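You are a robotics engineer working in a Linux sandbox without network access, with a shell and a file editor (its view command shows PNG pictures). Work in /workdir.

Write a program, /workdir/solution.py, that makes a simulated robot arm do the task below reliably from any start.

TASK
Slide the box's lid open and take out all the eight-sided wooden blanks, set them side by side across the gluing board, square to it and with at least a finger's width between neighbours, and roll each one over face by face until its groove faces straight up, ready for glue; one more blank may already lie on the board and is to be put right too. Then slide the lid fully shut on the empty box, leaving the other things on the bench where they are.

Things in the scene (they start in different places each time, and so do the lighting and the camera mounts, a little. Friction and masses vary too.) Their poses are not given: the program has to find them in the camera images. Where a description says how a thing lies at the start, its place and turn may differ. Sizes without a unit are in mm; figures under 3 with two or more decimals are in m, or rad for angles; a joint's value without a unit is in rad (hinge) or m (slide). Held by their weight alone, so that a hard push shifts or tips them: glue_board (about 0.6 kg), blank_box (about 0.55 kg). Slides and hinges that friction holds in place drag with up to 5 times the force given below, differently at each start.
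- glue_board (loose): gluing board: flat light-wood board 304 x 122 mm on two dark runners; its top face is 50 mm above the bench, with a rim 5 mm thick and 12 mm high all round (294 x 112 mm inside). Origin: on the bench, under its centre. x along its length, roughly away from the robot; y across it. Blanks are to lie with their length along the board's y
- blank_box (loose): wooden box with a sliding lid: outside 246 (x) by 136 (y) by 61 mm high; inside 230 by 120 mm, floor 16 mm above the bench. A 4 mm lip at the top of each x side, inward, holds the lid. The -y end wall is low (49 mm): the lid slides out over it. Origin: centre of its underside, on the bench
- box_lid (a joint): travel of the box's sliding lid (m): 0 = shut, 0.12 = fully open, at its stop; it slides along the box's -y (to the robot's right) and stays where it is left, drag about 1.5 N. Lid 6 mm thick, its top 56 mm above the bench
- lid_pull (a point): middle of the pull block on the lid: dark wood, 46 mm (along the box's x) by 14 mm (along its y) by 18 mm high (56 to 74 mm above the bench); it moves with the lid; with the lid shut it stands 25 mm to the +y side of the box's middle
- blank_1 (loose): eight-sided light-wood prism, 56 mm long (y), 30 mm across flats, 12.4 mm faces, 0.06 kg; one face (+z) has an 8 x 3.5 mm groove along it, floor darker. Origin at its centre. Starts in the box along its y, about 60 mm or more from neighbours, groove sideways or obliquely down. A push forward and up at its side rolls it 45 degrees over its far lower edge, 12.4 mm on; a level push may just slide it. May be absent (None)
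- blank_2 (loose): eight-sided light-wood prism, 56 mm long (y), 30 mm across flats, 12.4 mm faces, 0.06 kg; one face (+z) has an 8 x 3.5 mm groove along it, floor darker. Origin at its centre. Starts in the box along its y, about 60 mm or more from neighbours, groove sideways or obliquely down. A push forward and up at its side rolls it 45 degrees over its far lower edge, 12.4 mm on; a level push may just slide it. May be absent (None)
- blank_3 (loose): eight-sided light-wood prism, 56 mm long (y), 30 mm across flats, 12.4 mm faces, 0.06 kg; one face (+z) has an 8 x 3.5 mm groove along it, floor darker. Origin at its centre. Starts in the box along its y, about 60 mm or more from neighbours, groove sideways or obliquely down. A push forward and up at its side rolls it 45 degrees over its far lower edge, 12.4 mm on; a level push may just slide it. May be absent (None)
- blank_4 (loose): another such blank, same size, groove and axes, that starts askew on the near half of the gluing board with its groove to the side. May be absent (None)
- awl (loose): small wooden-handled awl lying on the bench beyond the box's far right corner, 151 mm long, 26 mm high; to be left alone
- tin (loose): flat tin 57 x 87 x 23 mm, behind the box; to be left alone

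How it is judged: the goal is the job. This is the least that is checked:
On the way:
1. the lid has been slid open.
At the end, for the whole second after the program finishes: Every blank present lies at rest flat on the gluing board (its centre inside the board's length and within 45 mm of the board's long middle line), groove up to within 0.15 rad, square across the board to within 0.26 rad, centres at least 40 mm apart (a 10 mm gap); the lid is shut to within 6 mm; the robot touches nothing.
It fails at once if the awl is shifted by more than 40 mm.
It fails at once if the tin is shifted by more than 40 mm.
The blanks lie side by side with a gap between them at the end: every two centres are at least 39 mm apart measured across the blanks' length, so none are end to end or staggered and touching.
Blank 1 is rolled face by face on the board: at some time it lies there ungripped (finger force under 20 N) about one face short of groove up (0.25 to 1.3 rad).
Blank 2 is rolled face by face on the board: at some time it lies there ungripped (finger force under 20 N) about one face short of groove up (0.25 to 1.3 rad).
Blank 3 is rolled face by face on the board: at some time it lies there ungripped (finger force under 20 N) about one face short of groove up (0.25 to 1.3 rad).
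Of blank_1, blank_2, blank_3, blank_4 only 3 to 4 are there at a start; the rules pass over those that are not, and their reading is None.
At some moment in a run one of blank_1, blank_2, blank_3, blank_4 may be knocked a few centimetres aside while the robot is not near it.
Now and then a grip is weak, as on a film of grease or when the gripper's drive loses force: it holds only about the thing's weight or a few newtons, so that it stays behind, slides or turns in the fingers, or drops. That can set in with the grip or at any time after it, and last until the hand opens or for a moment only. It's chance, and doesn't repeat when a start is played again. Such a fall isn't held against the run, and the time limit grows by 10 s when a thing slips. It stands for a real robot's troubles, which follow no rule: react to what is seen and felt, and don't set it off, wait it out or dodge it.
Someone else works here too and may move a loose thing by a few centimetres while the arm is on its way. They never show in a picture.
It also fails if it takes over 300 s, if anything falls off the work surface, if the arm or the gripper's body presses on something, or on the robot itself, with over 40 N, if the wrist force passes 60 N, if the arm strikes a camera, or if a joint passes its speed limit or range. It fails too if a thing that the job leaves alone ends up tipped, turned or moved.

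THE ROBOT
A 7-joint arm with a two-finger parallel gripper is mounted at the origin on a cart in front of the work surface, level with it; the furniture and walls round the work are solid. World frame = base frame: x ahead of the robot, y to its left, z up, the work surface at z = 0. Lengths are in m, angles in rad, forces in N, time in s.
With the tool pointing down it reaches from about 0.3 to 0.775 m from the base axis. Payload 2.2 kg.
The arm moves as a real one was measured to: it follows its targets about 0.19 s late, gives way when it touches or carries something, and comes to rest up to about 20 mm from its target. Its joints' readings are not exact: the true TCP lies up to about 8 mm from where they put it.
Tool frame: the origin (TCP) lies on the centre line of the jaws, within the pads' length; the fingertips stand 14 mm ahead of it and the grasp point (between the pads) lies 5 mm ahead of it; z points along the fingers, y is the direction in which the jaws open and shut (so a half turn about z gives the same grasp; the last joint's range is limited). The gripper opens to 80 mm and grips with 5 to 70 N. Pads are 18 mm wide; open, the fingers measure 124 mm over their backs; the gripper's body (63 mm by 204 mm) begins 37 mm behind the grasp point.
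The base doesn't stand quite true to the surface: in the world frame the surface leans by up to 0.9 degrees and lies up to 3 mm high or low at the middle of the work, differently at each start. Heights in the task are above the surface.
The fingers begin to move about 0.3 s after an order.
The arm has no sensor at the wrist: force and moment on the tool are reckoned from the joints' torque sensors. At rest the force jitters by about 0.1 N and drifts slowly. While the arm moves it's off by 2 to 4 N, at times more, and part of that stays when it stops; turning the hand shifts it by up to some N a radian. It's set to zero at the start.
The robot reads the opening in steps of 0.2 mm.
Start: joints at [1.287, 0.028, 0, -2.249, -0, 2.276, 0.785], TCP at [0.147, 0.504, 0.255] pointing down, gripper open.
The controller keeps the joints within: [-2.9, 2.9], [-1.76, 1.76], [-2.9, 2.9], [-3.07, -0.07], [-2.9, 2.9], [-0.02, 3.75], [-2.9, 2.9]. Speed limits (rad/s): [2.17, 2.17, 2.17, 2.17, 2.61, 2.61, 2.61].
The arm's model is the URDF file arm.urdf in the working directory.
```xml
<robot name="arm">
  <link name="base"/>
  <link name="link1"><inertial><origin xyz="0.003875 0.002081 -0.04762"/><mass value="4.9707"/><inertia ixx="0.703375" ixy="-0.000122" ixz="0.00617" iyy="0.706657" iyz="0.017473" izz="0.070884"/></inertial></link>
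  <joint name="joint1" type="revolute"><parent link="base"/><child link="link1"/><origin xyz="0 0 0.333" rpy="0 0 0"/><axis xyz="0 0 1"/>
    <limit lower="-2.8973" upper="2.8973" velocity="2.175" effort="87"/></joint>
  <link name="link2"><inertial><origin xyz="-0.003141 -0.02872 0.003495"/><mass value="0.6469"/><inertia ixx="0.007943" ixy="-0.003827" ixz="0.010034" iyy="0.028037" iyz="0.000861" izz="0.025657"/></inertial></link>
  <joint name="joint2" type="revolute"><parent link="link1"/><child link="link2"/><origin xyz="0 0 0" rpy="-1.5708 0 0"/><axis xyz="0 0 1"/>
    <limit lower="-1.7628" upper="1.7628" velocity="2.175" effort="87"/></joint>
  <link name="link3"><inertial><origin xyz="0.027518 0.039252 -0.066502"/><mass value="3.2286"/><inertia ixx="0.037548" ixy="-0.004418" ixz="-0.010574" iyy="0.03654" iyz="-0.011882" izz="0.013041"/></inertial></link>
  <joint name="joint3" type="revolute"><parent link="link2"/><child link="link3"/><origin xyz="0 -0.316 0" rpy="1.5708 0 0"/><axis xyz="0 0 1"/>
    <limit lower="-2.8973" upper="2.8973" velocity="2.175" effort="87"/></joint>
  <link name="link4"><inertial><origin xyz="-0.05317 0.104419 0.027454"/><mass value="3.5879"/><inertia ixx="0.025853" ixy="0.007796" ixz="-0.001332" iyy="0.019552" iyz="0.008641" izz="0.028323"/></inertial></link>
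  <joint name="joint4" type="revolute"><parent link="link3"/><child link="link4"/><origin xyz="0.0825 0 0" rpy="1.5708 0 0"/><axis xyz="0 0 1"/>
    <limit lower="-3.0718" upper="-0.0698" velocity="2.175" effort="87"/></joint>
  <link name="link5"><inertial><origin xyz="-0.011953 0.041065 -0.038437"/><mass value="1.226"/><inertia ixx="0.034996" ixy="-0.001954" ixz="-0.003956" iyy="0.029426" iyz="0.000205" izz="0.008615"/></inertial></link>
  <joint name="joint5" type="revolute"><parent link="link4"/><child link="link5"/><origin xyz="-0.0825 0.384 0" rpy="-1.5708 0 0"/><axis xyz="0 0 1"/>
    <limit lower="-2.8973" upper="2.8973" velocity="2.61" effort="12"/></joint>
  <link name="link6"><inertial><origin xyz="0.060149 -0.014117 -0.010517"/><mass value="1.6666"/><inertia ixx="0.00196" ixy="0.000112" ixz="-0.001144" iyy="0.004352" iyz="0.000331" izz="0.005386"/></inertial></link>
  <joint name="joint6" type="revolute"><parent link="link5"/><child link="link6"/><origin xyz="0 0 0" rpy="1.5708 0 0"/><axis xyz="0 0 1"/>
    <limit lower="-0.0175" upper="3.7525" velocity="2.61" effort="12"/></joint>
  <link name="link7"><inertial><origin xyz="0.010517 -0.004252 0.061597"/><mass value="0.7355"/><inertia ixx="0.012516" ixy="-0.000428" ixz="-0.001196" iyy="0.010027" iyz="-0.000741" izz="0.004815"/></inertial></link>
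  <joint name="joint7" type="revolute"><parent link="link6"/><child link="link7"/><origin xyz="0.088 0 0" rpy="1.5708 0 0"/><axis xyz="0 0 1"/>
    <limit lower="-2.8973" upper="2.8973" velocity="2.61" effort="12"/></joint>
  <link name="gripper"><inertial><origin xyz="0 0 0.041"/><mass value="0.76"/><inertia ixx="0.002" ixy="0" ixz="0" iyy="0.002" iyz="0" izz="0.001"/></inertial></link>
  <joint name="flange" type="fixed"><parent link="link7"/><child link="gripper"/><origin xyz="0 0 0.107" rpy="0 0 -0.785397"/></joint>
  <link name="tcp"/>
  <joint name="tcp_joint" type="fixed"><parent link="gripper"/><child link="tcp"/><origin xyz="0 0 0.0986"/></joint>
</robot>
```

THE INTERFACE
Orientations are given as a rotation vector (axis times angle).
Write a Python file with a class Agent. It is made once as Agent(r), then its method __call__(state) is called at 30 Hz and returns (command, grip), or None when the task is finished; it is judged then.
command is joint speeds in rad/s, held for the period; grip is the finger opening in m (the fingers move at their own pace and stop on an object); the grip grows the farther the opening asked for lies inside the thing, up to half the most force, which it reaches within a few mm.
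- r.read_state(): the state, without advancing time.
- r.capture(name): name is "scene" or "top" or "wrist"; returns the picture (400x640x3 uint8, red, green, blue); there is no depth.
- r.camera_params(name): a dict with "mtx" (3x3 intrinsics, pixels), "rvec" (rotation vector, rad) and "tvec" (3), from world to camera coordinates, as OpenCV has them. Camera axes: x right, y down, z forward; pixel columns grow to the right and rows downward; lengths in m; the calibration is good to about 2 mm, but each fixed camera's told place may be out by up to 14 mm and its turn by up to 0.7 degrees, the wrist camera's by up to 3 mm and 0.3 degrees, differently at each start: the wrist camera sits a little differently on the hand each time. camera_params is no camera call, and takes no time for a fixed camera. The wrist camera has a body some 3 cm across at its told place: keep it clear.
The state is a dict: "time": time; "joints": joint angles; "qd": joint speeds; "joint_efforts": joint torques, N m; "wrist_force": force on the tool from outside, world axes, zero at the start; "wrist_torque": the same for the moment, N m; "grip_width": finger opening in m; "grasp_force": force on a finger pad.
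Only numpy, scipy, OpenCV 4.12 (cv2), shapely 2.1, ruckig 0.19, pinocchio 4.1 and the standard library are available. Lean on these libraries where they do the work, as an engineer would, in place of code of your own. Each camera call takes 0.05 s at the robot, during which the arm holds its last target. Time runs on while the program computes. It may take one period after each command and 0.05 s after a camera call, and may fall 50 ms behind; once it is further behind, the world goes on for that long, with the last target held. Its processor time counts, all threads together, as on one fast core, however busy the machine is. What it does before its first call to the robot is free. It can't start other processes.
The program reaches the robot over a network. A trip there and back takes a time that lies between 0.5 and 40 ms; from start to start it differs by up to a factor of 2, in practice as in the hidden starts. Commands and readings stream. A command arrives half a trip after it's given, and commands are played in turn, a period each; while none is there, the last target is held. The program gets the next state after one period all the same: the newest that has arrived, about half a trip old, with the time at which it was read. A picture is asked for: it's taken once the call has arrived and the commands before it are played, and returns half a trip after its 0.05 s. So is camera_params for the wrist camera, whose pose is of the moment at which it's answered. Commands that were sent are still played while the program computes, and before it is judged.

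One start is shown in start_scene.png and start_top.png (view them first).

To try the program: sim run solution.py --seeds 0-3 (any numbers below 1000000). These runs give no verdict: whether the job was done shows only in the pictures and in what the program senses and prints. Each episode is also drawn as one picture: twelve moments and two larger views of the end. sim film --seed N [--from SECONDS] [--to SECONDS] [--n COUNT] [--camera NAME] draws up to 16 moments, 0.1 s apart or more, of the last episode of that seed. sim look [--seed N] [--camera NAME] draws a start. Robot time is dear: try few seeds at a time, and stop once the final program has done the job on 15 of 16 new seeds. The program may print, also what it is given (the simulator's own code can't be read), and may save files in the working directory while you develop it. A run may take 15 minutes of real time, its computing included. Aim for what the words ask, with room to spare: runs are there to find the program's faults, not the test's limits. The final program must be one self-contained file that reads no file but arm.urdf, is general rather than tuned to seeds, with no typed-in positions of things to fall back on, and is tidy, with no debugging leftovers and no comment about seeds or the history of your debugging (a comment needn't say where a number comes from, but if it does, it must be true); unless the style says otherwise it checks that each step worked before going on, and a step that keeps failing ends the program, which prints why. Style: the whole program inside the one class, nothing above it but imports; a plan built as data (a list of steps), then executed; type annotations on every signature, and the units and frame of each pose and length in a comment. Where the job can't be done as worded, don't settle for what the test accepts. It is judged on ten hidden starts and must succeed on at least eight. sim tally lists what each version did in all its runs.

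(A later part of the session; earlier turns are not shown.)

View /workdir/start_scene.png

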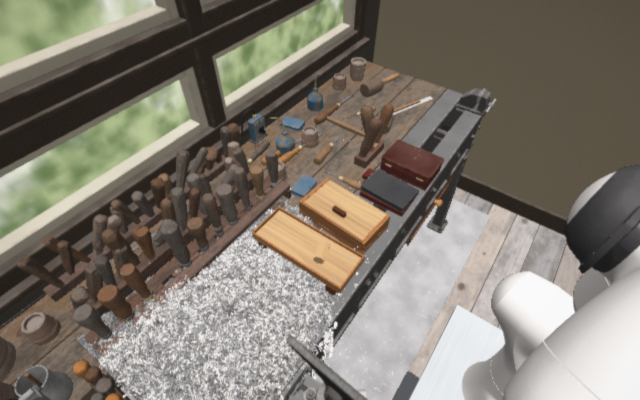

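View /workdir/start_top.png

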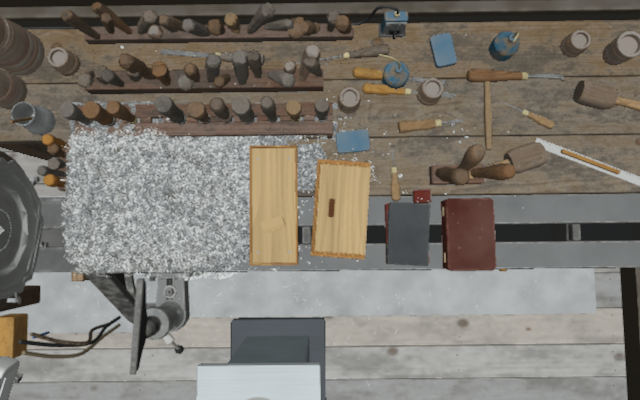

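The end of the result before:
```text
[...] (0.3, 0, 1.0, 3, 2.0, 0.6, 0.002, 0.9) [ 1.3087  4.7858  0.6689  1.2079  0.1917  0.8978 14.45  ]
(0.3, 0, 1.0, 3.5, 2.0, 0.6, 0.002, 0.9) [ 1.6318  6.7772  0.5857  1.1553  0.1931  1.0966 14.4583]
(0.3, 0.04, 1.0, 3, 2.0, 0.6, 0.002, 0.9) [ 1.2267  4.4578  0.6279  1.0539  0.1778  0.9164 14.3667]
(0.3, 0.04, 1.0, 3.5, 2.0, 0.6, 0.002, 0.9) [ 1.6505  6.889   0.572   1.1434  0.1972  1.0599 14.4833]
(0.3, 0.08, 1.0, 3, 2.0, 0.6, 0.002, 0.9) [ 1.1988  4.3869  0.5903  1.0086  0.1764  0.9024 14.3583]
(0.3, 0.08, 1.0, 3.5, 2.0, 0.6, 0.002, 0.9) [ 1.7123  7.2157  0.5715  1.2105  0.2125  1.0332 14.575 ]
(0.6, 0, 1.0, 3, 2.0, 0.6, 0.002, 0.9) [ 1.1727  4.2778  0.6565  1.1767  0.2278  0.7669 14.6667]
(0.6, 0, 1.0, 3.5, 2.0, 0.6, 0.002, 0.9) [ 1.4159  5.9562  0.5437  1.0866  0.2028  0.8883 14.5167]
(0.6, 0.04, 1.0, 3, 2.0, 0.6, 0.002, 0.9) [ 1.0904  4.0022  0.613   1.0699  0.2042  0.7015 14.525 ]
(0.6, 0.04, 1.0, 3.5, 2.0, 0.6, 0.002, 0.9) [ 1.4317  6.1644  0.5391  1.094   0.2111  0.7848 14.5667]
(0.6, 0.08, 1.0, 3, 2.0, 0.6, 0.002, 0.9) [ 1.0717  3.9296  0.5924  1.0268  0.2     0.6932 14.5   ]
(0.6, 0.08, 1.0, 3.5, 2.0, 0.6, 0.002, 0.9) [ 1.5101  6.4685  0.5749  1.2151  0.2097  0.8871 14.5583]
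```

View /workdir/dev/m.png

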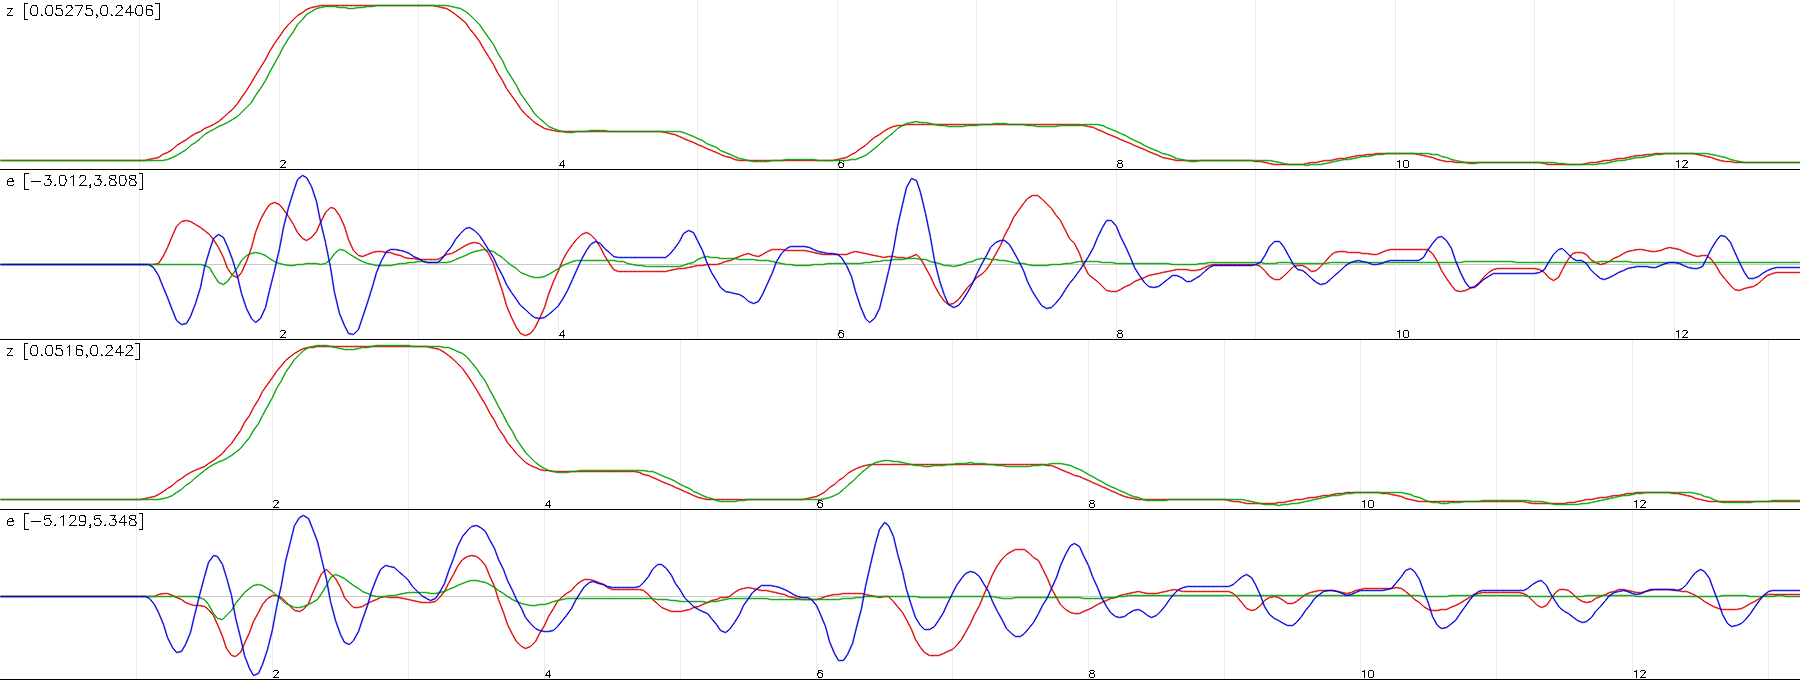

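```bash
cd /workdir; cat > dev/ed.py <<'E'
s=open('/workdir/solution.py').read()
def rep(a,b):
    global s
    assert s.count(a)==1,(s.count(a),a)
    s=s.replace(a,b)
def between(a,b,new):
    global s
    assert s.count(a)==1,a
    i=s.index(a); j=s.index(b,i); s=s[:i]+new+s[j:]
def save(): open('/workdir/solution.py','w').write(s)
E
cat > dev/e1.py <<'E'
from ed import *
rep('''        pose: np.ndarray        # camera in world, m
''','''        pose: np.ndarray        # camera in world, m
        clear: np.ndarray       # 1 at the pixels that the hand and its load do not hide
''')
between('''    @dataclass
    class Blank:''','    class Setback','''    @dataclass(eq=False)
    class Blank:
        """A blank as last seen."""
        pose: np.ndarray        # blank in world, m
        groove: int | None      # faces from straight up to the groove, positive towards the blank's +x
        rolled: bool = False    # it has lain on the board one face short of groove up

    @dataclass
    class Grip:
        """A way to take hold of a blank."""
        hand: np.ndarray        # hand in blank frame, m
        width: float            # m, of the blank between the pads
        opening: float          # m, on the way down
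        room: float             # m, least gap between the hand and other things; negative for an overlap
        merit: float

''')
rep('''    FINGER_TIP, FINGER_BASE, PAD_HALF, STRADDLE = 0.0145, 0.022, 0.009, 0.040
''','''    FINGER_TIP, FINGER_BASE, PAD_HALF = 0.0145, 0.022, 0.009
    PAD_HEIGHT, BODY_HEIGHT, BODY_HALF = 0.018, 0.046, (0.0315, 0.102)
    STRADDLE = 0.040        # m, opening while a blank is rolled between the fingers
''')
rep('''        self.rolled: list[float] = []           # m, board x of the blanks that have been rolled
        self.count = 0                          # blanks known to exist
''','''        self.count = 3                          # blanks known to exist
''')
rep("self._tidy_board, (), 8)","self._check_row, (), 8)")
rep('''        yield from self._survey_box()
        self.opening = 0.08
''','''        yield from self._survey_board()
        yield from self._survey_box()
''')
rep('''        hand = self._hand()
        seen, support = self._fit(view, self.shapes["fingers"], hand, (0.004, 0.004, 0.004, 0, 0, 0), 24, 400)''','''        view.clear[:] = 1
        hand = self._hand()
        seen, support = self._fit(view, self.shapes["fingers"], hand, (0.004, 0.004, 0.004, 0, 0, 0), 24)''')
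between('        amiss = f"the lid is','    # ------------------------------------------------------------------ vision','''        spot = self._pose(0, self.LID_EDGE - self.PAD_HALF - 0.005, self.LID_TOP, self.SIDE)    # hand on the shut lid
        lid = self.box @ self._pose(0, -self.lid, 0)
        self.opening = 0.06
        yield from self._move(lid @ self._pose(0, 0, 0.035) @ spot)
        view = yield from self._look()
        seen, support = self._fit(view, self.shapes["lid"], lid, (0.003, 0.005, 0, 0, 0, 0.01), 20)
        _, shift, turn = self._planar(lid, seen)
        if support < 0.5 or abs(shift) > 0.007 or abs(turn) > 0.03:
            raise self.Setback("the box has been moved")
        end = goal - 0.001 if goal else -0.003      # m of travel: just short of the stop, or just past shut
        yield from self._drag(seen @ spot, seen[:3, 1] * (self.lid - end), self.PRESS)
        return f"the lid was {abs(self.lid - goal) * 1000:.0f} mm from where it should be"

    def _lay_out(self) -> Generator:
        """One round: put right a blank on the board if any needs it, otherwise fetch the next one."""
        amiss = yield from self._tidy_board()
        if amiss:
            return amiss
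        view = yield from self._survey_box()
        if self.lid < self.LID_TRAVEL - 0.012:
            return (yield from self._slide_lid(self.LID_TRAVEL, 0.008))
        in_box = self._find_blanks(view, self.box @ self._pose(0, 0, self.BOX_FLOOR), (0.103, 0.048))
        self.count = max(self.count, len(in_box) + len(self.on_board))
        if not in_box:
            return (yield from self._fetch_stray())
        blank, grip = self._easiest(in_box, in_box)
        if grip.room < 0:
            yield from self._draw_clear(blank)
        else:
            yield from self._fetch(blank, grip)
        return "blanks were left in the box"

    def _check_row(self) -> Generator:
        """One round: see that all the blanks lie on the board as they should."""
        return (yield from self._tidy_board()) or (yield from self._fetch_stray())

    # ------------------------------------------------------------------ handling blanks

    def _tidy_board(self) -> Generator:
        """Look the board over and put right one blank that is not as it should be; None if there is none."""
        yield from self._survey_board()
        wrong, crowded = [], []
        for blank in self.on_board:
            x, y, yaw = self._planar(self.board, blank.pose)
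            if not blank.rolled or blank.groove != 0 or abs(yaw) > 0.1 or abs(y) > 0.015:
                wrong.append(blank)
            elif any(abs(self._planar(self.board, other.pose)[0] - x) < self.PITCH - 0.007 for other in self._others(blank)):
                crowded.append(blank)
        if not wrong + crowded:
            return None
        roomy = [blank for blank in crowded if self._free_place(blank, 0, 0.0) is not None]
        yield from self._fetch(*self._easiest(wrong or roomy or crowded, []))
        return "a blank on the board was not right"

    def _fetch_stray(self) -> Generator:
        """If a blank is missing, look for it on and beside the box and the board, and put it on the board."""
        if len(self.on_board) >= self.count:
            return None
        for y in (-0.15, 0.0, -0.25, 0.10):     # m, board y of the hand
            view = yield from self._overlook(self.board, y, 0.19)
            for z in (-self.BOARD_HEIGHT, 0.006, -0.022):
                area = self.board @ self._pose(0, y + 0.015, z)
                for blank in self._find_blanks(view, area, (0.19, 0.075), loose=True):
                    if all(np.linalg.norm(blank.pose[:3, 3] - other.pose[:3, 3]) > 0.02 for other in self.on_board):
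                        yield from self._fetch(*self._easiest([blank], []), loose=True)
                        return "a blank had fallen"
        raise self.Setback("a blank is missing")

    def _others(self, blank: Blank) -> list[Blank]:
        return [other for other in self.on_board if other is not blank]

    def _fetch(self, blank: Blank, grip: Grip, towards: float | None = None, loose: bool = False) -> Generator:
        """Take a blank to a free place on the board, near towards (m, board x) if given, and roll it groove up."""
        self.opening = grip.opening
        top = max(self._within(self.board, blank.pose)[2, 3] + 2 * self.RADIUS, self.RIM)       # m, board z
        above = self._pose(0, 0, top + 0.012 - self._within(self.board, blank.pose @ grip.hand)[2, 3])
        yield from self._move(blank.pose @ above @ grip.hand)
        view = yield from self._look()
        seen = self._find_again(view, blank.pose, 0.008, loose)
        blank.pose, blank.groove = seen.pose, blank.groove if seen.groove is None else seen.groove

        across = grip.width < 2 * self.HALF_LENGTH
        turns = 2 if blank.groove is None else -blank.groove or (0 if blank.rolled else 1)
        if towards is None:
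            towards = np.sign(turns) if turns else self._planar(self.board, blank.pose)[0]
            if self._free_place(blank, turns, towards) is None:
                yield from self._make_room(blank)
                return
        yield from self._move(blank.pose @ above @ grip.hand, 0.05)
        yield from self._move(blank.pose @ grip.hand, 0.06, 8)
        yield from self._close_on(grip)
        yield from self._carry(blank, grip, turns, towards)
        if across and turns:
            yield from self._roll(blank)

    def _make_room(self, blank: Blank) -> Generator:
        """Move one of the other blanks away from this one, towards its end of the row."""
        xs = {other: self._planar(self.board, other.pose)[0] for other in self._others(blank)}
        middle = self._planar(self.board, blank.pose)[0]
        for way, end in zip((-1, 1), self.ROW):
            side = sorted((other for other in xs if way * (xs[other] - middle) > 0), key=xs.get, reverse=way > 0)
            for rank, other in enumerate(side):
                packed = end - way * rank * self.PITCH      # m, board x
                if way * (packed - xs[other]) > 0.005:
                    yield from self._rise(self.board[2, 3] + 0.06)
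                    yield from self._fetch(*self._easiest([other], []), towards=packed)
                    return
        raise self.Setback("there is no room on the board")

    def _draw_clear(self, blank: Blank) -> Generator:
        """Drag a blank that lies too near a wall to be gripped towards the box's middle, fingertips on its top."""
        x, y, _ = self._planar(self.box, blank.pose)
        shift = np.array([np.clip(x, -0.055, 0.055) - x, -y])       # m, box frame
        shift *= np.clip(np.linalg.norm(shift), 0.012, 0.03) / np.linalg.norm(shift)
        spot = self._pose(0, 0, 2 * self.RADIUS, self._lengthwise(blank))       # hand in blank frame
        self.opening = 0.0
        yield from self._move(blank.pose @ self._pose(0, 0, 0.03) @ spot)
        view = yield from self._look()
        yield from self._drag(self._find_again(view, blank.pose, 0.008).pose @ spot, self.box[:3, :2] @ shift, 7.0)

    def _lengthwise(self, blank: Blank) -> float:
        """Hand's yaw (rad, blank frame) with the jaws along the blank and the last joint well within its range."""
        return np.pi if blank.pose[1, 0] < -0.5 else 0.0

    def _easiest(self, choice: list[Blank], company: list[Blank]) -> tuple[Blank, Grip]:
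        """The blank of choice with the best grip, given the box, the board, the blanks on it and company."""
        box_walls = self._footprint(self.box, *self.BOX_HALF).difference(self._footprint(self.box, *self.BOX_MOUTH))
        lid = self.box @ self._pose(0, -self.lid, 0)
        board = self._footprint(self.board, *self.BOARD_HALF)
        fixtures = [    # outline and top, m, board frame
            (board, 0.0), (board.difference(self._footprint(self.board, *self.BOARD_INSIDE)), self.RIM),
            (box_walls, self.BOX_TOP - self.BOARD_HEIGHT),
            (self._footprint(lid @ self._pose(0, -0.004, 0), self.BOX_MOUTH[0], 0.064), self.LID_TOP - self.BOARD_HEIGHT),
            (self._footprint(lid @ self._pose(0, self.PULL_Y, 0), 0.023, 0.007), self.PULL_TOP - self.BOARD_HEIGHT)]
        options = []
        for blank in choice:
            obstacles = fixtures + [(self._footprint(other.pose, self.RADIUS, self.HALF_LENGTH),
                                     self._within(self.board, other.pose)[2, 3] + 0.024)
                                    for other in company + self.on_board if other is not blank]
            ways = [(2 * self.RADIUS, self.SIDE, along, abs(along) / 6) for along in (0, 0.008, -0.008, 0.016, -0.016)]
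            ways.append((2 * self.HALF_LENGTH, self._lengthwise(blank), 0, 0.0035))
            for (width, yaw, along, cost), spare, z in product(ways, (0.012, 0.008, 0.005), (0.008, 0.015, 0.019)):
                if z > 0.015 and yaw == self.SIDE:
                    continue        # the pads would barely reach the side faces
                hand = self._pose(0, along, z, yaw)
                room = self._clearance(blank.pose @ hand, width + spare, obstacles)
                merit = min(room, 0.003) + min(room, 0) * 3 - cost + spare / 3 - z / 6
                options.append((blank, self.Grip(hand, width, width + spare, room, merit)))
        return options[int(np.argmax([grip.merit for _, grip in options]))]

    def _clearance(self, hand: np.ndarray, opening: float, obstacles: list[tuple[shapely.Geometry, float]]) -> float:
        """Gap (m, negative for an overlap) from the hand (world, m) to obstacles (outline and top, m, board frame)."""
        parts = [(self._footprint(hand, *self.BODY_HALF), self.BODY_HEIGHT)]       # outline, height above the tips
        for side, (thick, rise) in product((-1, 1), ((self.FINGER_TIP, 0), (self.FINGER_BASE, self.PAD_HEIGHT + 0.005))):
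            parts.append((self._footprint(hand @ self._pose(0, side * (opening + thick) / 2, 0), self.PAD_HALF, thick / 2), rise))
        tips = self._within(self.board, hand)[2, 3]
        return min((part.distance(outline) - part.intersection(outline).area / (2 * self.PAD_HALF)
                    for (part, rise), (outline, top) in product(parts, obstacles) if tips + rise < top + 0.0015),
                   default=np.inf)

    def _close_on(self, grip: Grip) -> Generator:
        self.opening = grip.width - 0.008
        yield from self._fingers_done()
        if abs(self.state["grip_width"] - grip.width) > 0.004:
            self.opening = grip.opening
            yield from self._fingers_done()
            raise self.Setback("the fingers did not close on the blank")

    def _carry(self, blank: Blank, grip: Grip, turns: int, towards: float) -> Generator:
        """Set the gripped blank down near towards (m, board x), with room for turns rolls to +x, and let go."""
        held = grip.hand.copy()     # hand in blank frame, m
        held[2, 3] = self._within(blank.pose, self._hand())[2, 3]
        clear = 2 * self.RADIUS + 0.010     # m, board z of the blank's underside on the way
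        self.on_board = self._others(blank)
        yield from self._rise(max(self.board[2, 3], blank.pose[2, 3]) + clear + held[2, 3], 0.006)
        for _ in range(3):
            self._check_held()
            x = self._free_place(blank, turns, towards)
            if x is None:
                x = self._emptiest_place()
            yield from self._move(self.board @ self._pose(x, 0, clear) @ held)
            view = yield from self._look()
            self._check_held()
            if self._place_is_free(view, x):
                break
            yield from self._survey_board()
        blank.pose = self.board @ self._pose(x, 0, 0)
        try:
            yield from self._move(self._pose(0, 0, 0.006) @ blank.pose @ held, 0.08, 6, 0.003)
            yield from self._move(self._pose(0, 0, -0.0005) @ blank.pose @ held, 0.02, 6)
        except self.Setback:
            self._say("the blank touched down early")
        yield from self._settle()
        self.opening = max(grip.width + 0.008, self.STRADDLE)
        yield from self._fingers_done()
        self.on_board.append(blank)

    def _check_held(self) -> None:
        if self.state["grip_width"] < self.opening + 0.004:
            raise self.Setback("the blank slipped out of the fingers")

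    def _place_is_free(self, view: View, x: float) -> bool:
        """Whether the board still lies as surveyed, with no blank near x (m, board frame)."""
        board, support = self._fit(view, self.shapes["board"], self.board, (0.004, 0.004, 0.001, 0, 0, 0.01), 18)
        if support < 0.5 or np.abs(self._planar(self.board, board)[:2]).max() > 0.007:
            return False
        near = self._find_blanks(view, self.board @ self._pose(x, 0, 0), (0.05, 0.03), yaws=np.arange(-8, 9) * 0.07)
        return self._has_room(x, 0, near, 0.007)

    def _has_room(self, x: float, turns: int, others: list[Blank], slack: float) -> bool:
        """Whether a blank can roll turns faces to +x from x (m, board frame), to within slack (m)."""
        low, high = sorted((x, x + turns * self.FACE))
        reach = self.PITCH - self.RADIUS - slack
        for other in others:
            centre, _, yaw = self._planar(self.board, other.pose)
            half = self.RADIUS * np.cos(yaw) + self.HALF_LENGTH * abs(np.sin(yaw))
            if low < centre + half + reach and high > centre - half - reach:
                return False
        return low >= self.ROW[0] - slack and high <= self.ROW[1] + slack

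    def _free_place(self, blank: Blank, turns: int, towards: float) -> float | None:
        """Board x (m) nearest towards with room for turns rolls to +x, or failing that for some of them."""
        xs = np.arange(self.ROW[0], self.ROW[1], 0.001)
        xs, others = xs[np.argsort(np.abs(xs - towards))], self._others(blank)
        for count, slack in product(range(abs(turns), 0, -1) or [0], (0.0, 0.002)):
            for x in xs:
                if self._has_room(x, count * np.sign(turns), others, slack):
                    return x
        return None

    def _emptiest_place(self) -> float:
        """Board x (m) farthest from the blanks on the board."""
        xs = np.arange(self.ROW[0], self.ROW[1], 0.001)
        gaps = [np.abs(xs - self._planar(self.board, blank.pose)[0]) for blank in self.on_board]
        return xs[np.min(gaps, 0).argmax()]

    def _roll(self, blank: Blank) -> Generator:
        """Roll the blank that lies between the open fingers until its groove is up.

        One pad pushes its side forward and up; the camera reads the groove after every face.
        """
        low = 0.003     # m, blank z of the fingertips: below the lower edge of the side face
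        gap = self.STRADDLE / 2 - self.RADIUS
        for _ in range(8):
            view = yield from self._look()
            seen = self._find_again(view, blank.pose, 0.012)
            x, _, yaw = self._planar(self.board, seen.pose)
            if seen.groove is None:
                raise self.Setback("the groove could not be made out")
            blank.rolled |= abs(seen.groove) == 1
            if seen.groove == 0 and blank.rolled:
                return
            way = -np.sign(seen.groove) or 1
            if abs(yaw) > 0.2 or not self._has_room(x, way, self._others(blank), 0.007):
                raise self.Setback("the blank must be set down afresh before it can roll on")
            start = seen.pose @ self._pose(0, 0, 0, -yaw)
            yield from self._move(start @ self._pose(way * (gap - 0.002), 0, low, self.SIDE), 0.03, 8)
            yield from self._move(start @ self._pose(way * (gap + 0.008), 0, low + 0.012, self.SIDE), 0.02, 8)
            yield from self._wait(0.15)
            blank.pose = start @ self._pose(way * self.FACE, 0, 0)
            yield from self._move(blank.pose @ self._pose(0, 0, low + 0.005, self.SIDE), 0.03, 8)
        raise self.Setback("the blank does not roll")

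    def _drag(self, start: np.ndarray, shift: np.ndarray, force: float) -> Generator:
        """Put the fingertips on a surface at start (world, m), press with force (N) and move by shift (world, m)."""
        yield from self._move(self._pose(0, 0, 0.010) @ start, 0.08, 8)
        yield from self._move(self._pose(0, 0, 0.0005) @ start, 0.02, 10)
        trim = self.trim.copy()
        yield from self._load(force)
        try:
            yield from self._move(self._pose(*shift) @ start, 0.05, 20)
            yield from self._wait(0.6)
        except self.Setback:
            self._say("the drag was stopped short")
        self._hold_here()
        self.trim = trim
        yield from self._load(0.0)

    # ------------------------------------------------------------------ surveys

    def _overlook(self, frame: np.ndarray, y: float, z: float) -> Generator:
        """Return a picture taken with the hand at (0, y, z) (m) in frame (world, m)."""
        yield from self._rise(self.board[2, 3] + 0.05, 0.01)
        yield from self._move(frame @ self._pose(0, y, z, self.SIDE))
        return (yield from self._look())

    def _survey_box(self) -> Generator:
        """Measure the box's pose and the lid's travel; return the picture."""
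        x, y, yaw = self._planar(self.board, self.box)
        last = self.board @ self._pose(x, y, -self.BOARD_HEIGHT, yaw)       # it leans as the board does
        view = yield from self._overlook(last, 0.0, 0.235)
        self.box = self._locate(view, "box", last, 0.002)
        middle = self.box @ self._pose(0, -self.LID_TRAVEL / 2, 0)
        guess = self._scan(view, self.shapes["lid"], middle, (0.001, 0.066), [0.0], 0.001)[0]
        lid, support = self._fit(view, self.shapes["lid"], guess, (0.002, 0.004, 0, 0, 0, 0), 4)
        if support < 0.5:
            raise self.Setback("the lid was not made out")
        self.lid = -self._planar(self.box, lid)[1]
        return view

    def _survey_board(self) -> Generator:
        """Measure the poses of the board and of the blanks on it, and tell the blanks from one another."""
        known = [self._planar(self.board, blank.pose)[:2] for blank in self.on_board if blank.rolled]
        view = yield from self._overlook(self.board, 0.03, 0.19)
        self.board = self._locate(view, "board", self.board, 0.01)
        self.on_board = self._find_blanks(view, self.board, (0.135, 0.044))
        places = [self._planar(self.board, blank.pose)[:2] for blank in self.on_board]
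        if known and places:
            for index in linear_sum_assignment(cdist(places, known, "sqeuclidean"))[0]:
                self.on_board[index].rolled = True

    def _locate(self, view: View, name: str, last: np.ndarray, lean: float) -> np.ndarray:
        """Pose (world, m) of the box or the board, near its pose last, whose tilt is good to about lean (rad)."""
        guess = self._scan(view, self.shapes[name], last, (0.07, 0.07), np.arange(-0.36, 0.361, 0.015), 0.0015)[0]
        pose, support = self._fit(view, self.shapes[name], guess, (0.005, 0.005, 0.005, 0.01, lean, 0.03), 6)
        if support < 0.6:
            raise self.Setback(f"the {name} was not made out")
        return pose

    def _find_blanks(self, view: View, floor: np.ndarray, extent: tuple[float, float], loose: bool = False,
                     yaws: np.ndarray = np.arange(-30, 15) * np.pi / 45) -> list[Blank]:
        """The blanks lying on the surface floor (world, m) with centres within extent (m, its x and y)."""
        guesses = self._scan(view, self.shapes["blank"], floor, extent, yaws, 0.001, round(110 * extent[0]))
        fits = [self._fit_blank(view, guess, loose) for guess in guesses]
        blanks: list[Agent.Blank] = []
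        taken = shapely.Polygon()
        for index in np.argsort([-support for _, support in fits]):
            pose, support = fits[index]
            outline = self._footprint(pose, self.RADIUS - 0.003, self.HALF_LENGTH - 0.003)
            if support > 0.66 and not outline.intersects(taken):
                taken = taken.union(outline)
                blanks.append(self.Blank(pose, self._read_groove(view, pose)))
        return blanks

    def _find_again(self, view: View, last: np.ndarray, reach: float, loose: bool = False) -> Blank:
        """The blank that should be within reach (m) of the pose last (world, m)."""
        guesses = self._scan(view, self.shapes["blank"], last, (reach, reach), np.arange(-4, 5) * 0.05, 0.001, 3)
        fits = [self._fit_blank(view, guess, loose) for guess in guesses]
        pose, support = fits[int(np.argmax([support for _, support in fits]))]
        if support < 0.6:
            raise self.Setback("the blank is not where it was")
        return self.Blank(pose, self._read_groove(view, pose))

    def _fit_blank(self, view: View, guess: np.ndarray, loose: bool) -> tuple[np.ndarray, float]:
        """Refine a blank's pose (world, m); return it with the share of its edges that were found.

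        A loose blank may be at another height and tilted; its pose is then that of a level one with its centre.
        """
        reach = 0.002 * view.mtx[0, 0] / np.linalg.norm(view.pose[:3, 3] - guess[:3, 3])     # pixels
        spread = (0.006, 0.006, 0.012, 0.2, 0.1, 0.08) if loose else (0.003, 0.003, 0.0015, 0, 0, 0.08)
        pose, support = self._fit(view, self.shapes["blank"], guess, spread, reach)
        top = self._project(view, pose, np.array(list(product((-0.009, 0.009), np.linspace(0, 0.02, 4), [0.027]))))
        red, _, blue = np.median(self._sample(view.rgb, top[None])[0], 0)
        if not 0.1 * red < red - blue < 0.55 * red:      # not light wood
            support = 0.0
        if loose:
            x, y, z = self._within(self.board, pose @ self._pose(0, 0, self.RADIUS))[:3, 3]
            pose = self.board @ self._pose(x, y, z - self.RADIUS, self._planar(self.board, pose, False)[2])
        return pose, support

    def _read_groove(self, view: View, pose: np.ndarray) -> int | None:
        """Which face is grooved, from the notch in the end face or the dark stripe along a side."""
        eye = self._within(pose, view.pose)[:3, 3] - (0, 0, self.RADIUS)    # m, from the blank's centre
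        end = np.sign(eye[1]) * self.HALF_LENGTH

        def colour(axes: np.ndarray, across: Sequence[float], along: Sequence[float], out: Sequence[float]) -> np.ndarray:
            """Median colour over a grid (m, from the blank's centre along a face's axes)."""
            points = np.array(list(product(across, along, out))) @ axes.T + (0, 0, self.RADIUS)
            return np.median(self._sample(view.channels["colour"], self._project(view, pose, points)[None])[0], 0)

        marks = []
        for face in range(-3, 5):
            axes = pin.rpy.rpyToMatrix(0, face * np.pi / 4, 0)      # its z is the face's normal
            mark = 0.0
            if abs(eye[1]) - self.HALF_LENGTH > 0.15 * eye[2]:
                across = np.linspace(-0.0025, 0.0025, 5)
                mark = np.linalg.norm(colour(axes, across, [end], (0.0126, 0.0133, 0.014))
                                      - colour(axes, across, [end], (0.003, 0.005, 0.007)))
            if axes[:, 2] @ eye > 0.5 * np.linalg.norm(eye[::2]):
                along = end * np.linspace(0.1, 0.85, 8)
                margins = np.minimum(*(colour(axes, [side * 0.0051], along, [self.RADIUS]) for side in (-1, 1)))
                mark = max(mark, np.sum(margins - colour(axes, (-0.002, 0, 0.002), along, [self.RADIUS])) / 3 ** 0.5)
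            marks.append(mark)
        second, first = np.sort(marks)[-2:]
        return int(np.argmax(marks)) - 3 if first > max(0.1, 1.8 * second) else None

''')
rep('shape(blank, 0.010,','shape(blank, 0.006,')
between('''        if name == "wrist":''','    def _view(','''        view = self._view(rgb, np.array(told["mtx"]), pose)
        if name == "wrist":
            hand, half = self._hand(), self.state["grip_width"] / 2
            view.pose[:3, 3] += hand[:3, :3] @ self.camera_fix
            hidden = [((-0.01, 0.01), (side * (half - 0.0005), side * (half + 0.022)), (0, 0.04)) for side in (-1, 1)]
            if self.state["grasp_force"] > 1 and half > 0.01:
                reach = 0.03 if half < 0.02 else 0.017
                hidden.append(((-reach, reach), (-half - 0.002, half + 0.002), (-0.01, 0.022)))
            for ranges in hidden:       # m, hand frame
                corners = self._project(view, hand, np.array(list(product(*ranges))))
                cv2.fillConvexPoly(view.clear, cv2.convexHull(corners.astype(np.int32)), 0)
        return view

''')
rep("return self.View(rgb, channels, mtx, pose)","return self.View(rgb, channels, mtx, pose, np.pad(np.ones(np.array(rgb.shape[:2]) - 8, np.float32), 4))")
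rep("return values.reshape(*pixels.shape[:2], -1)","return values.reshape(*pixels.shape[:2], -1).astype(float)")
between('        eye = self._within(frame, view.pose)[:3, 3] if','        nx, ny =','''        eye = self._within(frame, view.pose)[:3, 3] if np.ptp(yaws) < 1 else np.array([0, 0, 10.0])     # m, frame
        shown = np.einsum("nki,ni->nk", shape.faces, eye - shape.mid).max(1) > 0
        mid, half = shape.mid[shown], shape.half[shown]
        level = half[:, :2] + half[:, 2:] * (mid - eye)[:, :2] / (eye - mid)[:, 2:]      # as seen on a level plane
        kinds, kind = np.unique(np.c_[mid[:, 2].round(4), np.arctan2(level[:, 1], level[:, 0]).round(2)] + 0.0,
                                axis=0, return_inverse=True)
''')
between('            flat = cv2.warpPerspective','        scores = np.zeros','''            flat, clear = (cv2.warpPerspective(picture, warp, (2 * (nx + pad) + 1, 2 * (ny + pad) + 1),
                                               flags=cv2.INTER_LINEAR | cv2.WARP_INVERSE_MAP)
                           for picture in (view.channels[shape.channel], view.clear))
            flat = flat.mean(2) * 3 ** 0.5 if flat.ndim == 3 else flat
            clear = cv2.erode(clear, None) > 0.99
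            slopes[z] = [cv2.Sobel(flat, -1, *order, scale=0.25) * clear for order in ((1, 0), (0, 1))]
''')
rep('''    def _fit(self, view: View, shape: Shape, guess: np.ndarray, spread: Sequence[float], reach: float,
             last_row: int = 330) -> tuple[np.ndarray, float]:
        """Fit shape to the picture's edges within reach (pixels), ignoring rows below last_row (the fingers).
''','''    def _fit(self, view: View, shape: Shape, guess: np.ndarray, spread: Sequence[float],
             reach: float) -> tuple[np.ndarray, float]:
        """Fit shape to the picture's edges within reach (pixels).
''')
rep('''                     & np.all((centre > 4) & (centre < (635, last_row)), 1))
            if shown.sum() < 6:''','''                     & (self._sample(view.clear, centre[None]).ravel() > 0.99))
            if shown.sum() < 10:''')
rep('''        self.path.max_acceleration = [min(8 * speed, 0.8)] * 3 + [2.0, 2.0, 3.0]
        self.path.max_jerk = [5.0] * 3 + [15.0] * 3
        calm = np.array(self.state["wrist_force"])
''','''        self.path.max_acceleration = [0.6] * 3 + [2.0] * 3
        self.path.max_jerk = [2.0] * 3 + [10.0] * 3
        calm = np.median(self.forces, 0)
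''')
rep('''np.linalg.norm(self.state["wrist_force"] - calm)''','''np.linalg.norm(np.median(self.forces, 0) - calm)''')
rep('''        self.sent = np.zeros(7) ''','''        self.forces: deque[np.ndarray] = deque(maxlen=5)    # N, world: latest forces on the hand
        self.sent = np.zeros(7) ''')
rep('''        self.state = state
''','''        self.state = state
        self.forces.append(state["wrist_force"])
''')
rep('''        if self.press > 0:
            place[2] = self._hand()[2, 3]       # the force sets the height
''','')
rep('''        error = (self.wanted[-2] + self.wanted[-3]) / 2 - self.state["joints"]      # the arm answers 2.5 periods late
''','''        error = self.wanted[-3] - self.state["joints"]      # the arm answers three periods late
        drift = (self.wanted[-2] - self.wanted[-4]) / (2 * self.PERIOD) - self.state["qd"]
        if self.press > 0:      # the surface sets the height
            error -= np.linalg.pinv(jacobian)[:, 2] * (jacobian[2] @ error)
''')
rep("self.trim += 1.2 * self.PERIOD","self.trim += self.PERIOD")
rep("q + 0.7 * error +","q + 0.55 * error + 0.05 * drift +")
between("    def _footprint(","shapely.Polygon((corners",'''    def _footprint(self, pose: np.ndarray, half_x: float, half_y: float) -> shapely.Polygon:
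        """A rectangle (half sides in m) centred on pose (world, m), as an outline in the board frame (m)."""
        corners = np.array([(1, 1, 0, 1), (-1, 1, 0, 1), (-1, -1, 0, 1), (1, -1, 0, 1)]) * (half_x, half_y, 0, 1)
        return ''')
rep("corners @ self._within(frame, pose).T","corners @ self._within(self.board, pose).T")
rep("from scipy.spatial.transform import Rotation","from scipy.spatial.distance import cdist")
save()
E
python dev/e1.py; cat > dev/t3.py <<'E'
from off import *
log,sh,ev=pickle.load(open('dev/r_161369.pk','rb'))
class R:
    def capture(s,n): return s.s[1]
    def camera_params(s,n):
        M=np.linalg.inv(s.s[3]); return dict(mtx=s.s[2],rvec=pin.log3(M[:3,:3]),tvec=M[:3,3])
A.robot=R()
def W(i): A.robot.s=sh[i]; A.state=sh[i][4]; return A._capture('wrist')
A.board=sh[8][5][0][1]; ims=[]
of=A._fit
def f(*a):
    r=of(*a); L.append(round(float(r[1]),2)); return r
A._fit=f
for i in (10,12,13,17,20,19,36,37):
    L=[]; v=W(i); h=A._hand(); x,y,z=A._within(A.board,h)[:3,3]; g=A.board@A._pose(x,y,0 if i<30 else -.036,A._planar(A.board,h,False)[2]-np.pi/2)
    t=time.time()
    try: b=A._find_again(v,g,.012); print(i,L,b.groove,co(A._within(g,b.pose)),time.time()-t); v.rgb=v.rgb.copy(); v.rgb[v.clear==0,1]=200; ims.append(draw(v,[('blank',b.pose)],1))
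    except Exception as e: print(i,L,e)
for i in (8,14,29):
    L=[]; v=W(i); t=time.time(); bl=A._find_blanks(v,A.board,(.135,.044)); print(i,L,[b.groove for b in bl],time.time()-t)
for i in (7,35):
    L=[]; v=W(i); A.box=sh[i][5][0][1]; A.lid=.115; t=time.time(); bl=A._find_blanks(v,A.box@A._pose(0,0,.016),(.103,.048)); print(i,L,[b.groove for b in bl],time.time()-t); ims.append(draw(v,[('blank',b.pose) for b in bl],1))
    for b in bl:
        t=time.time(); g=A._easiest([b],bl)[1]; print(np.array(A._planar(A.box,b.pose)),co(g.hand),g.opening,g.room,time.time()-t)
grid(ims,3)
E
OMP_NUM_THREADS=1 python dev/t3.py
```

View /workdir/dev/m.png

```text
10 [1.0, 1.0, 1.0] -2 [-0.0009  0.0012 -0.0005 -0.      0.      0.    ] 0.20177173614501953
12 [1.0, 1.0, 1.0] -1 [ 0.0001 -0.     -0.0005  0.      0.     -0.0077] 0.15668010711669922
13 [1.0, 1.0, 1.0] 0 [ 0.0024  0.0004 -0.0004  0.      0.     -0.0091] 0.155134916305542
17 [0.96, 0.96, 0.38] 0 [-0.0001  0.0006 -0.0003  0.      0.     -0.0019] 0.1916944980621338
20 [0.86, 0.33, 0.86] 0 [-0.0012  0.0005 -0.0001  0.      0.     -0.0004] 0.15777826309204102
19 [0.96, 0.63, 0.59] 0 [0.0007 0.0044 0.0002 0.     0.     0.004 ] 0.19542407989501953
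36 [0.94, 0.63, 0.74] 0 [ 0.0019 -0.0122  0.0001  0.      0.      0.0075] 0.1594839096069336
37 [0.15, 0.17, 0.22] the blank is not where it was
8 [0.95, 0.33, 0.62, 0.34, 0.36, 0.56, 0.41, 0.38, 0.27, 0.16, 0.22, 0.28, 0.38, 0.34, 0.48] [None] 1.0257468223571777
14 [0.91, 0.62, 0.38, 0.39, 0.42, 0.36, 0.48, 0.31, 0.64, 0.3, 0.34, 0.34, 0.48, 0.33, 0.45] [0] 0.7510313987731934
29 [0.39, 0.38, 0.52, 0.31, 0.31, 0.22, 0.48, 0.39, 0.31, 0.25, 0.38, 0.27, 0.28, 0.25, 0.27] [] 0.8062868118286133
7 [0.98, 0.92, 0.97, 0.62, 0.72, 0.57, 0.69, 0.52, 0.72, 0.55, 0.48] [None, None, None] 0.5268418788909912
[ 0.0001  0.006  -0.0823] [ 0.      0.      0.008   0.     -0.      1.5708] 0.041999999999999996 0.009277494873906368 0.07322883605957031
[-0.0626 -0.0024 -0.0153] [ 0.      0.      0.008   0.     -0.      1.5708] 0.041999999999999996 0.0056098786816165805 0.07534456253051758
[ 0.0604  0.005  -0.0355] [ 0.      0.      0.008   0.     -0.      1.5708] 0.041999999999999996 0.006891448320675772 0.05541348457336426
35 [0.98, 0.88, 0.86, 0.92, 0.52, 0.75, 0.42, 0.58, 0.53, 0.55, 0.61] [None, 0, None, 2] 0.6079037189483643
[0.0786 0.0148 1.1866] [ 0.     -0.016   0.008   0.     -0.      1.5708] 0.034999999999999996 -0.0027300370671733136 0.08279967308044434
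[-0.0408  0.0144 -0.1176] [ 0.      0.016   0.008   0.     -0.      1.5708] 0.041999999999999996 -0.0004831665599280792 0.0673971176147461
[-0.0728 -0.0023 -0.1142] [ 0.     0.     0.008  0.    -0.     0.   ] 0.061 -3.928884032719068e-05 0.06754302978515625
[ 0.0776 -0.0275  0.9839] [ 0.      0.      0.015   0.     -0.      1.5708] 0.034999999999999996 -0.006558996424571954 0.07648849487304688
```

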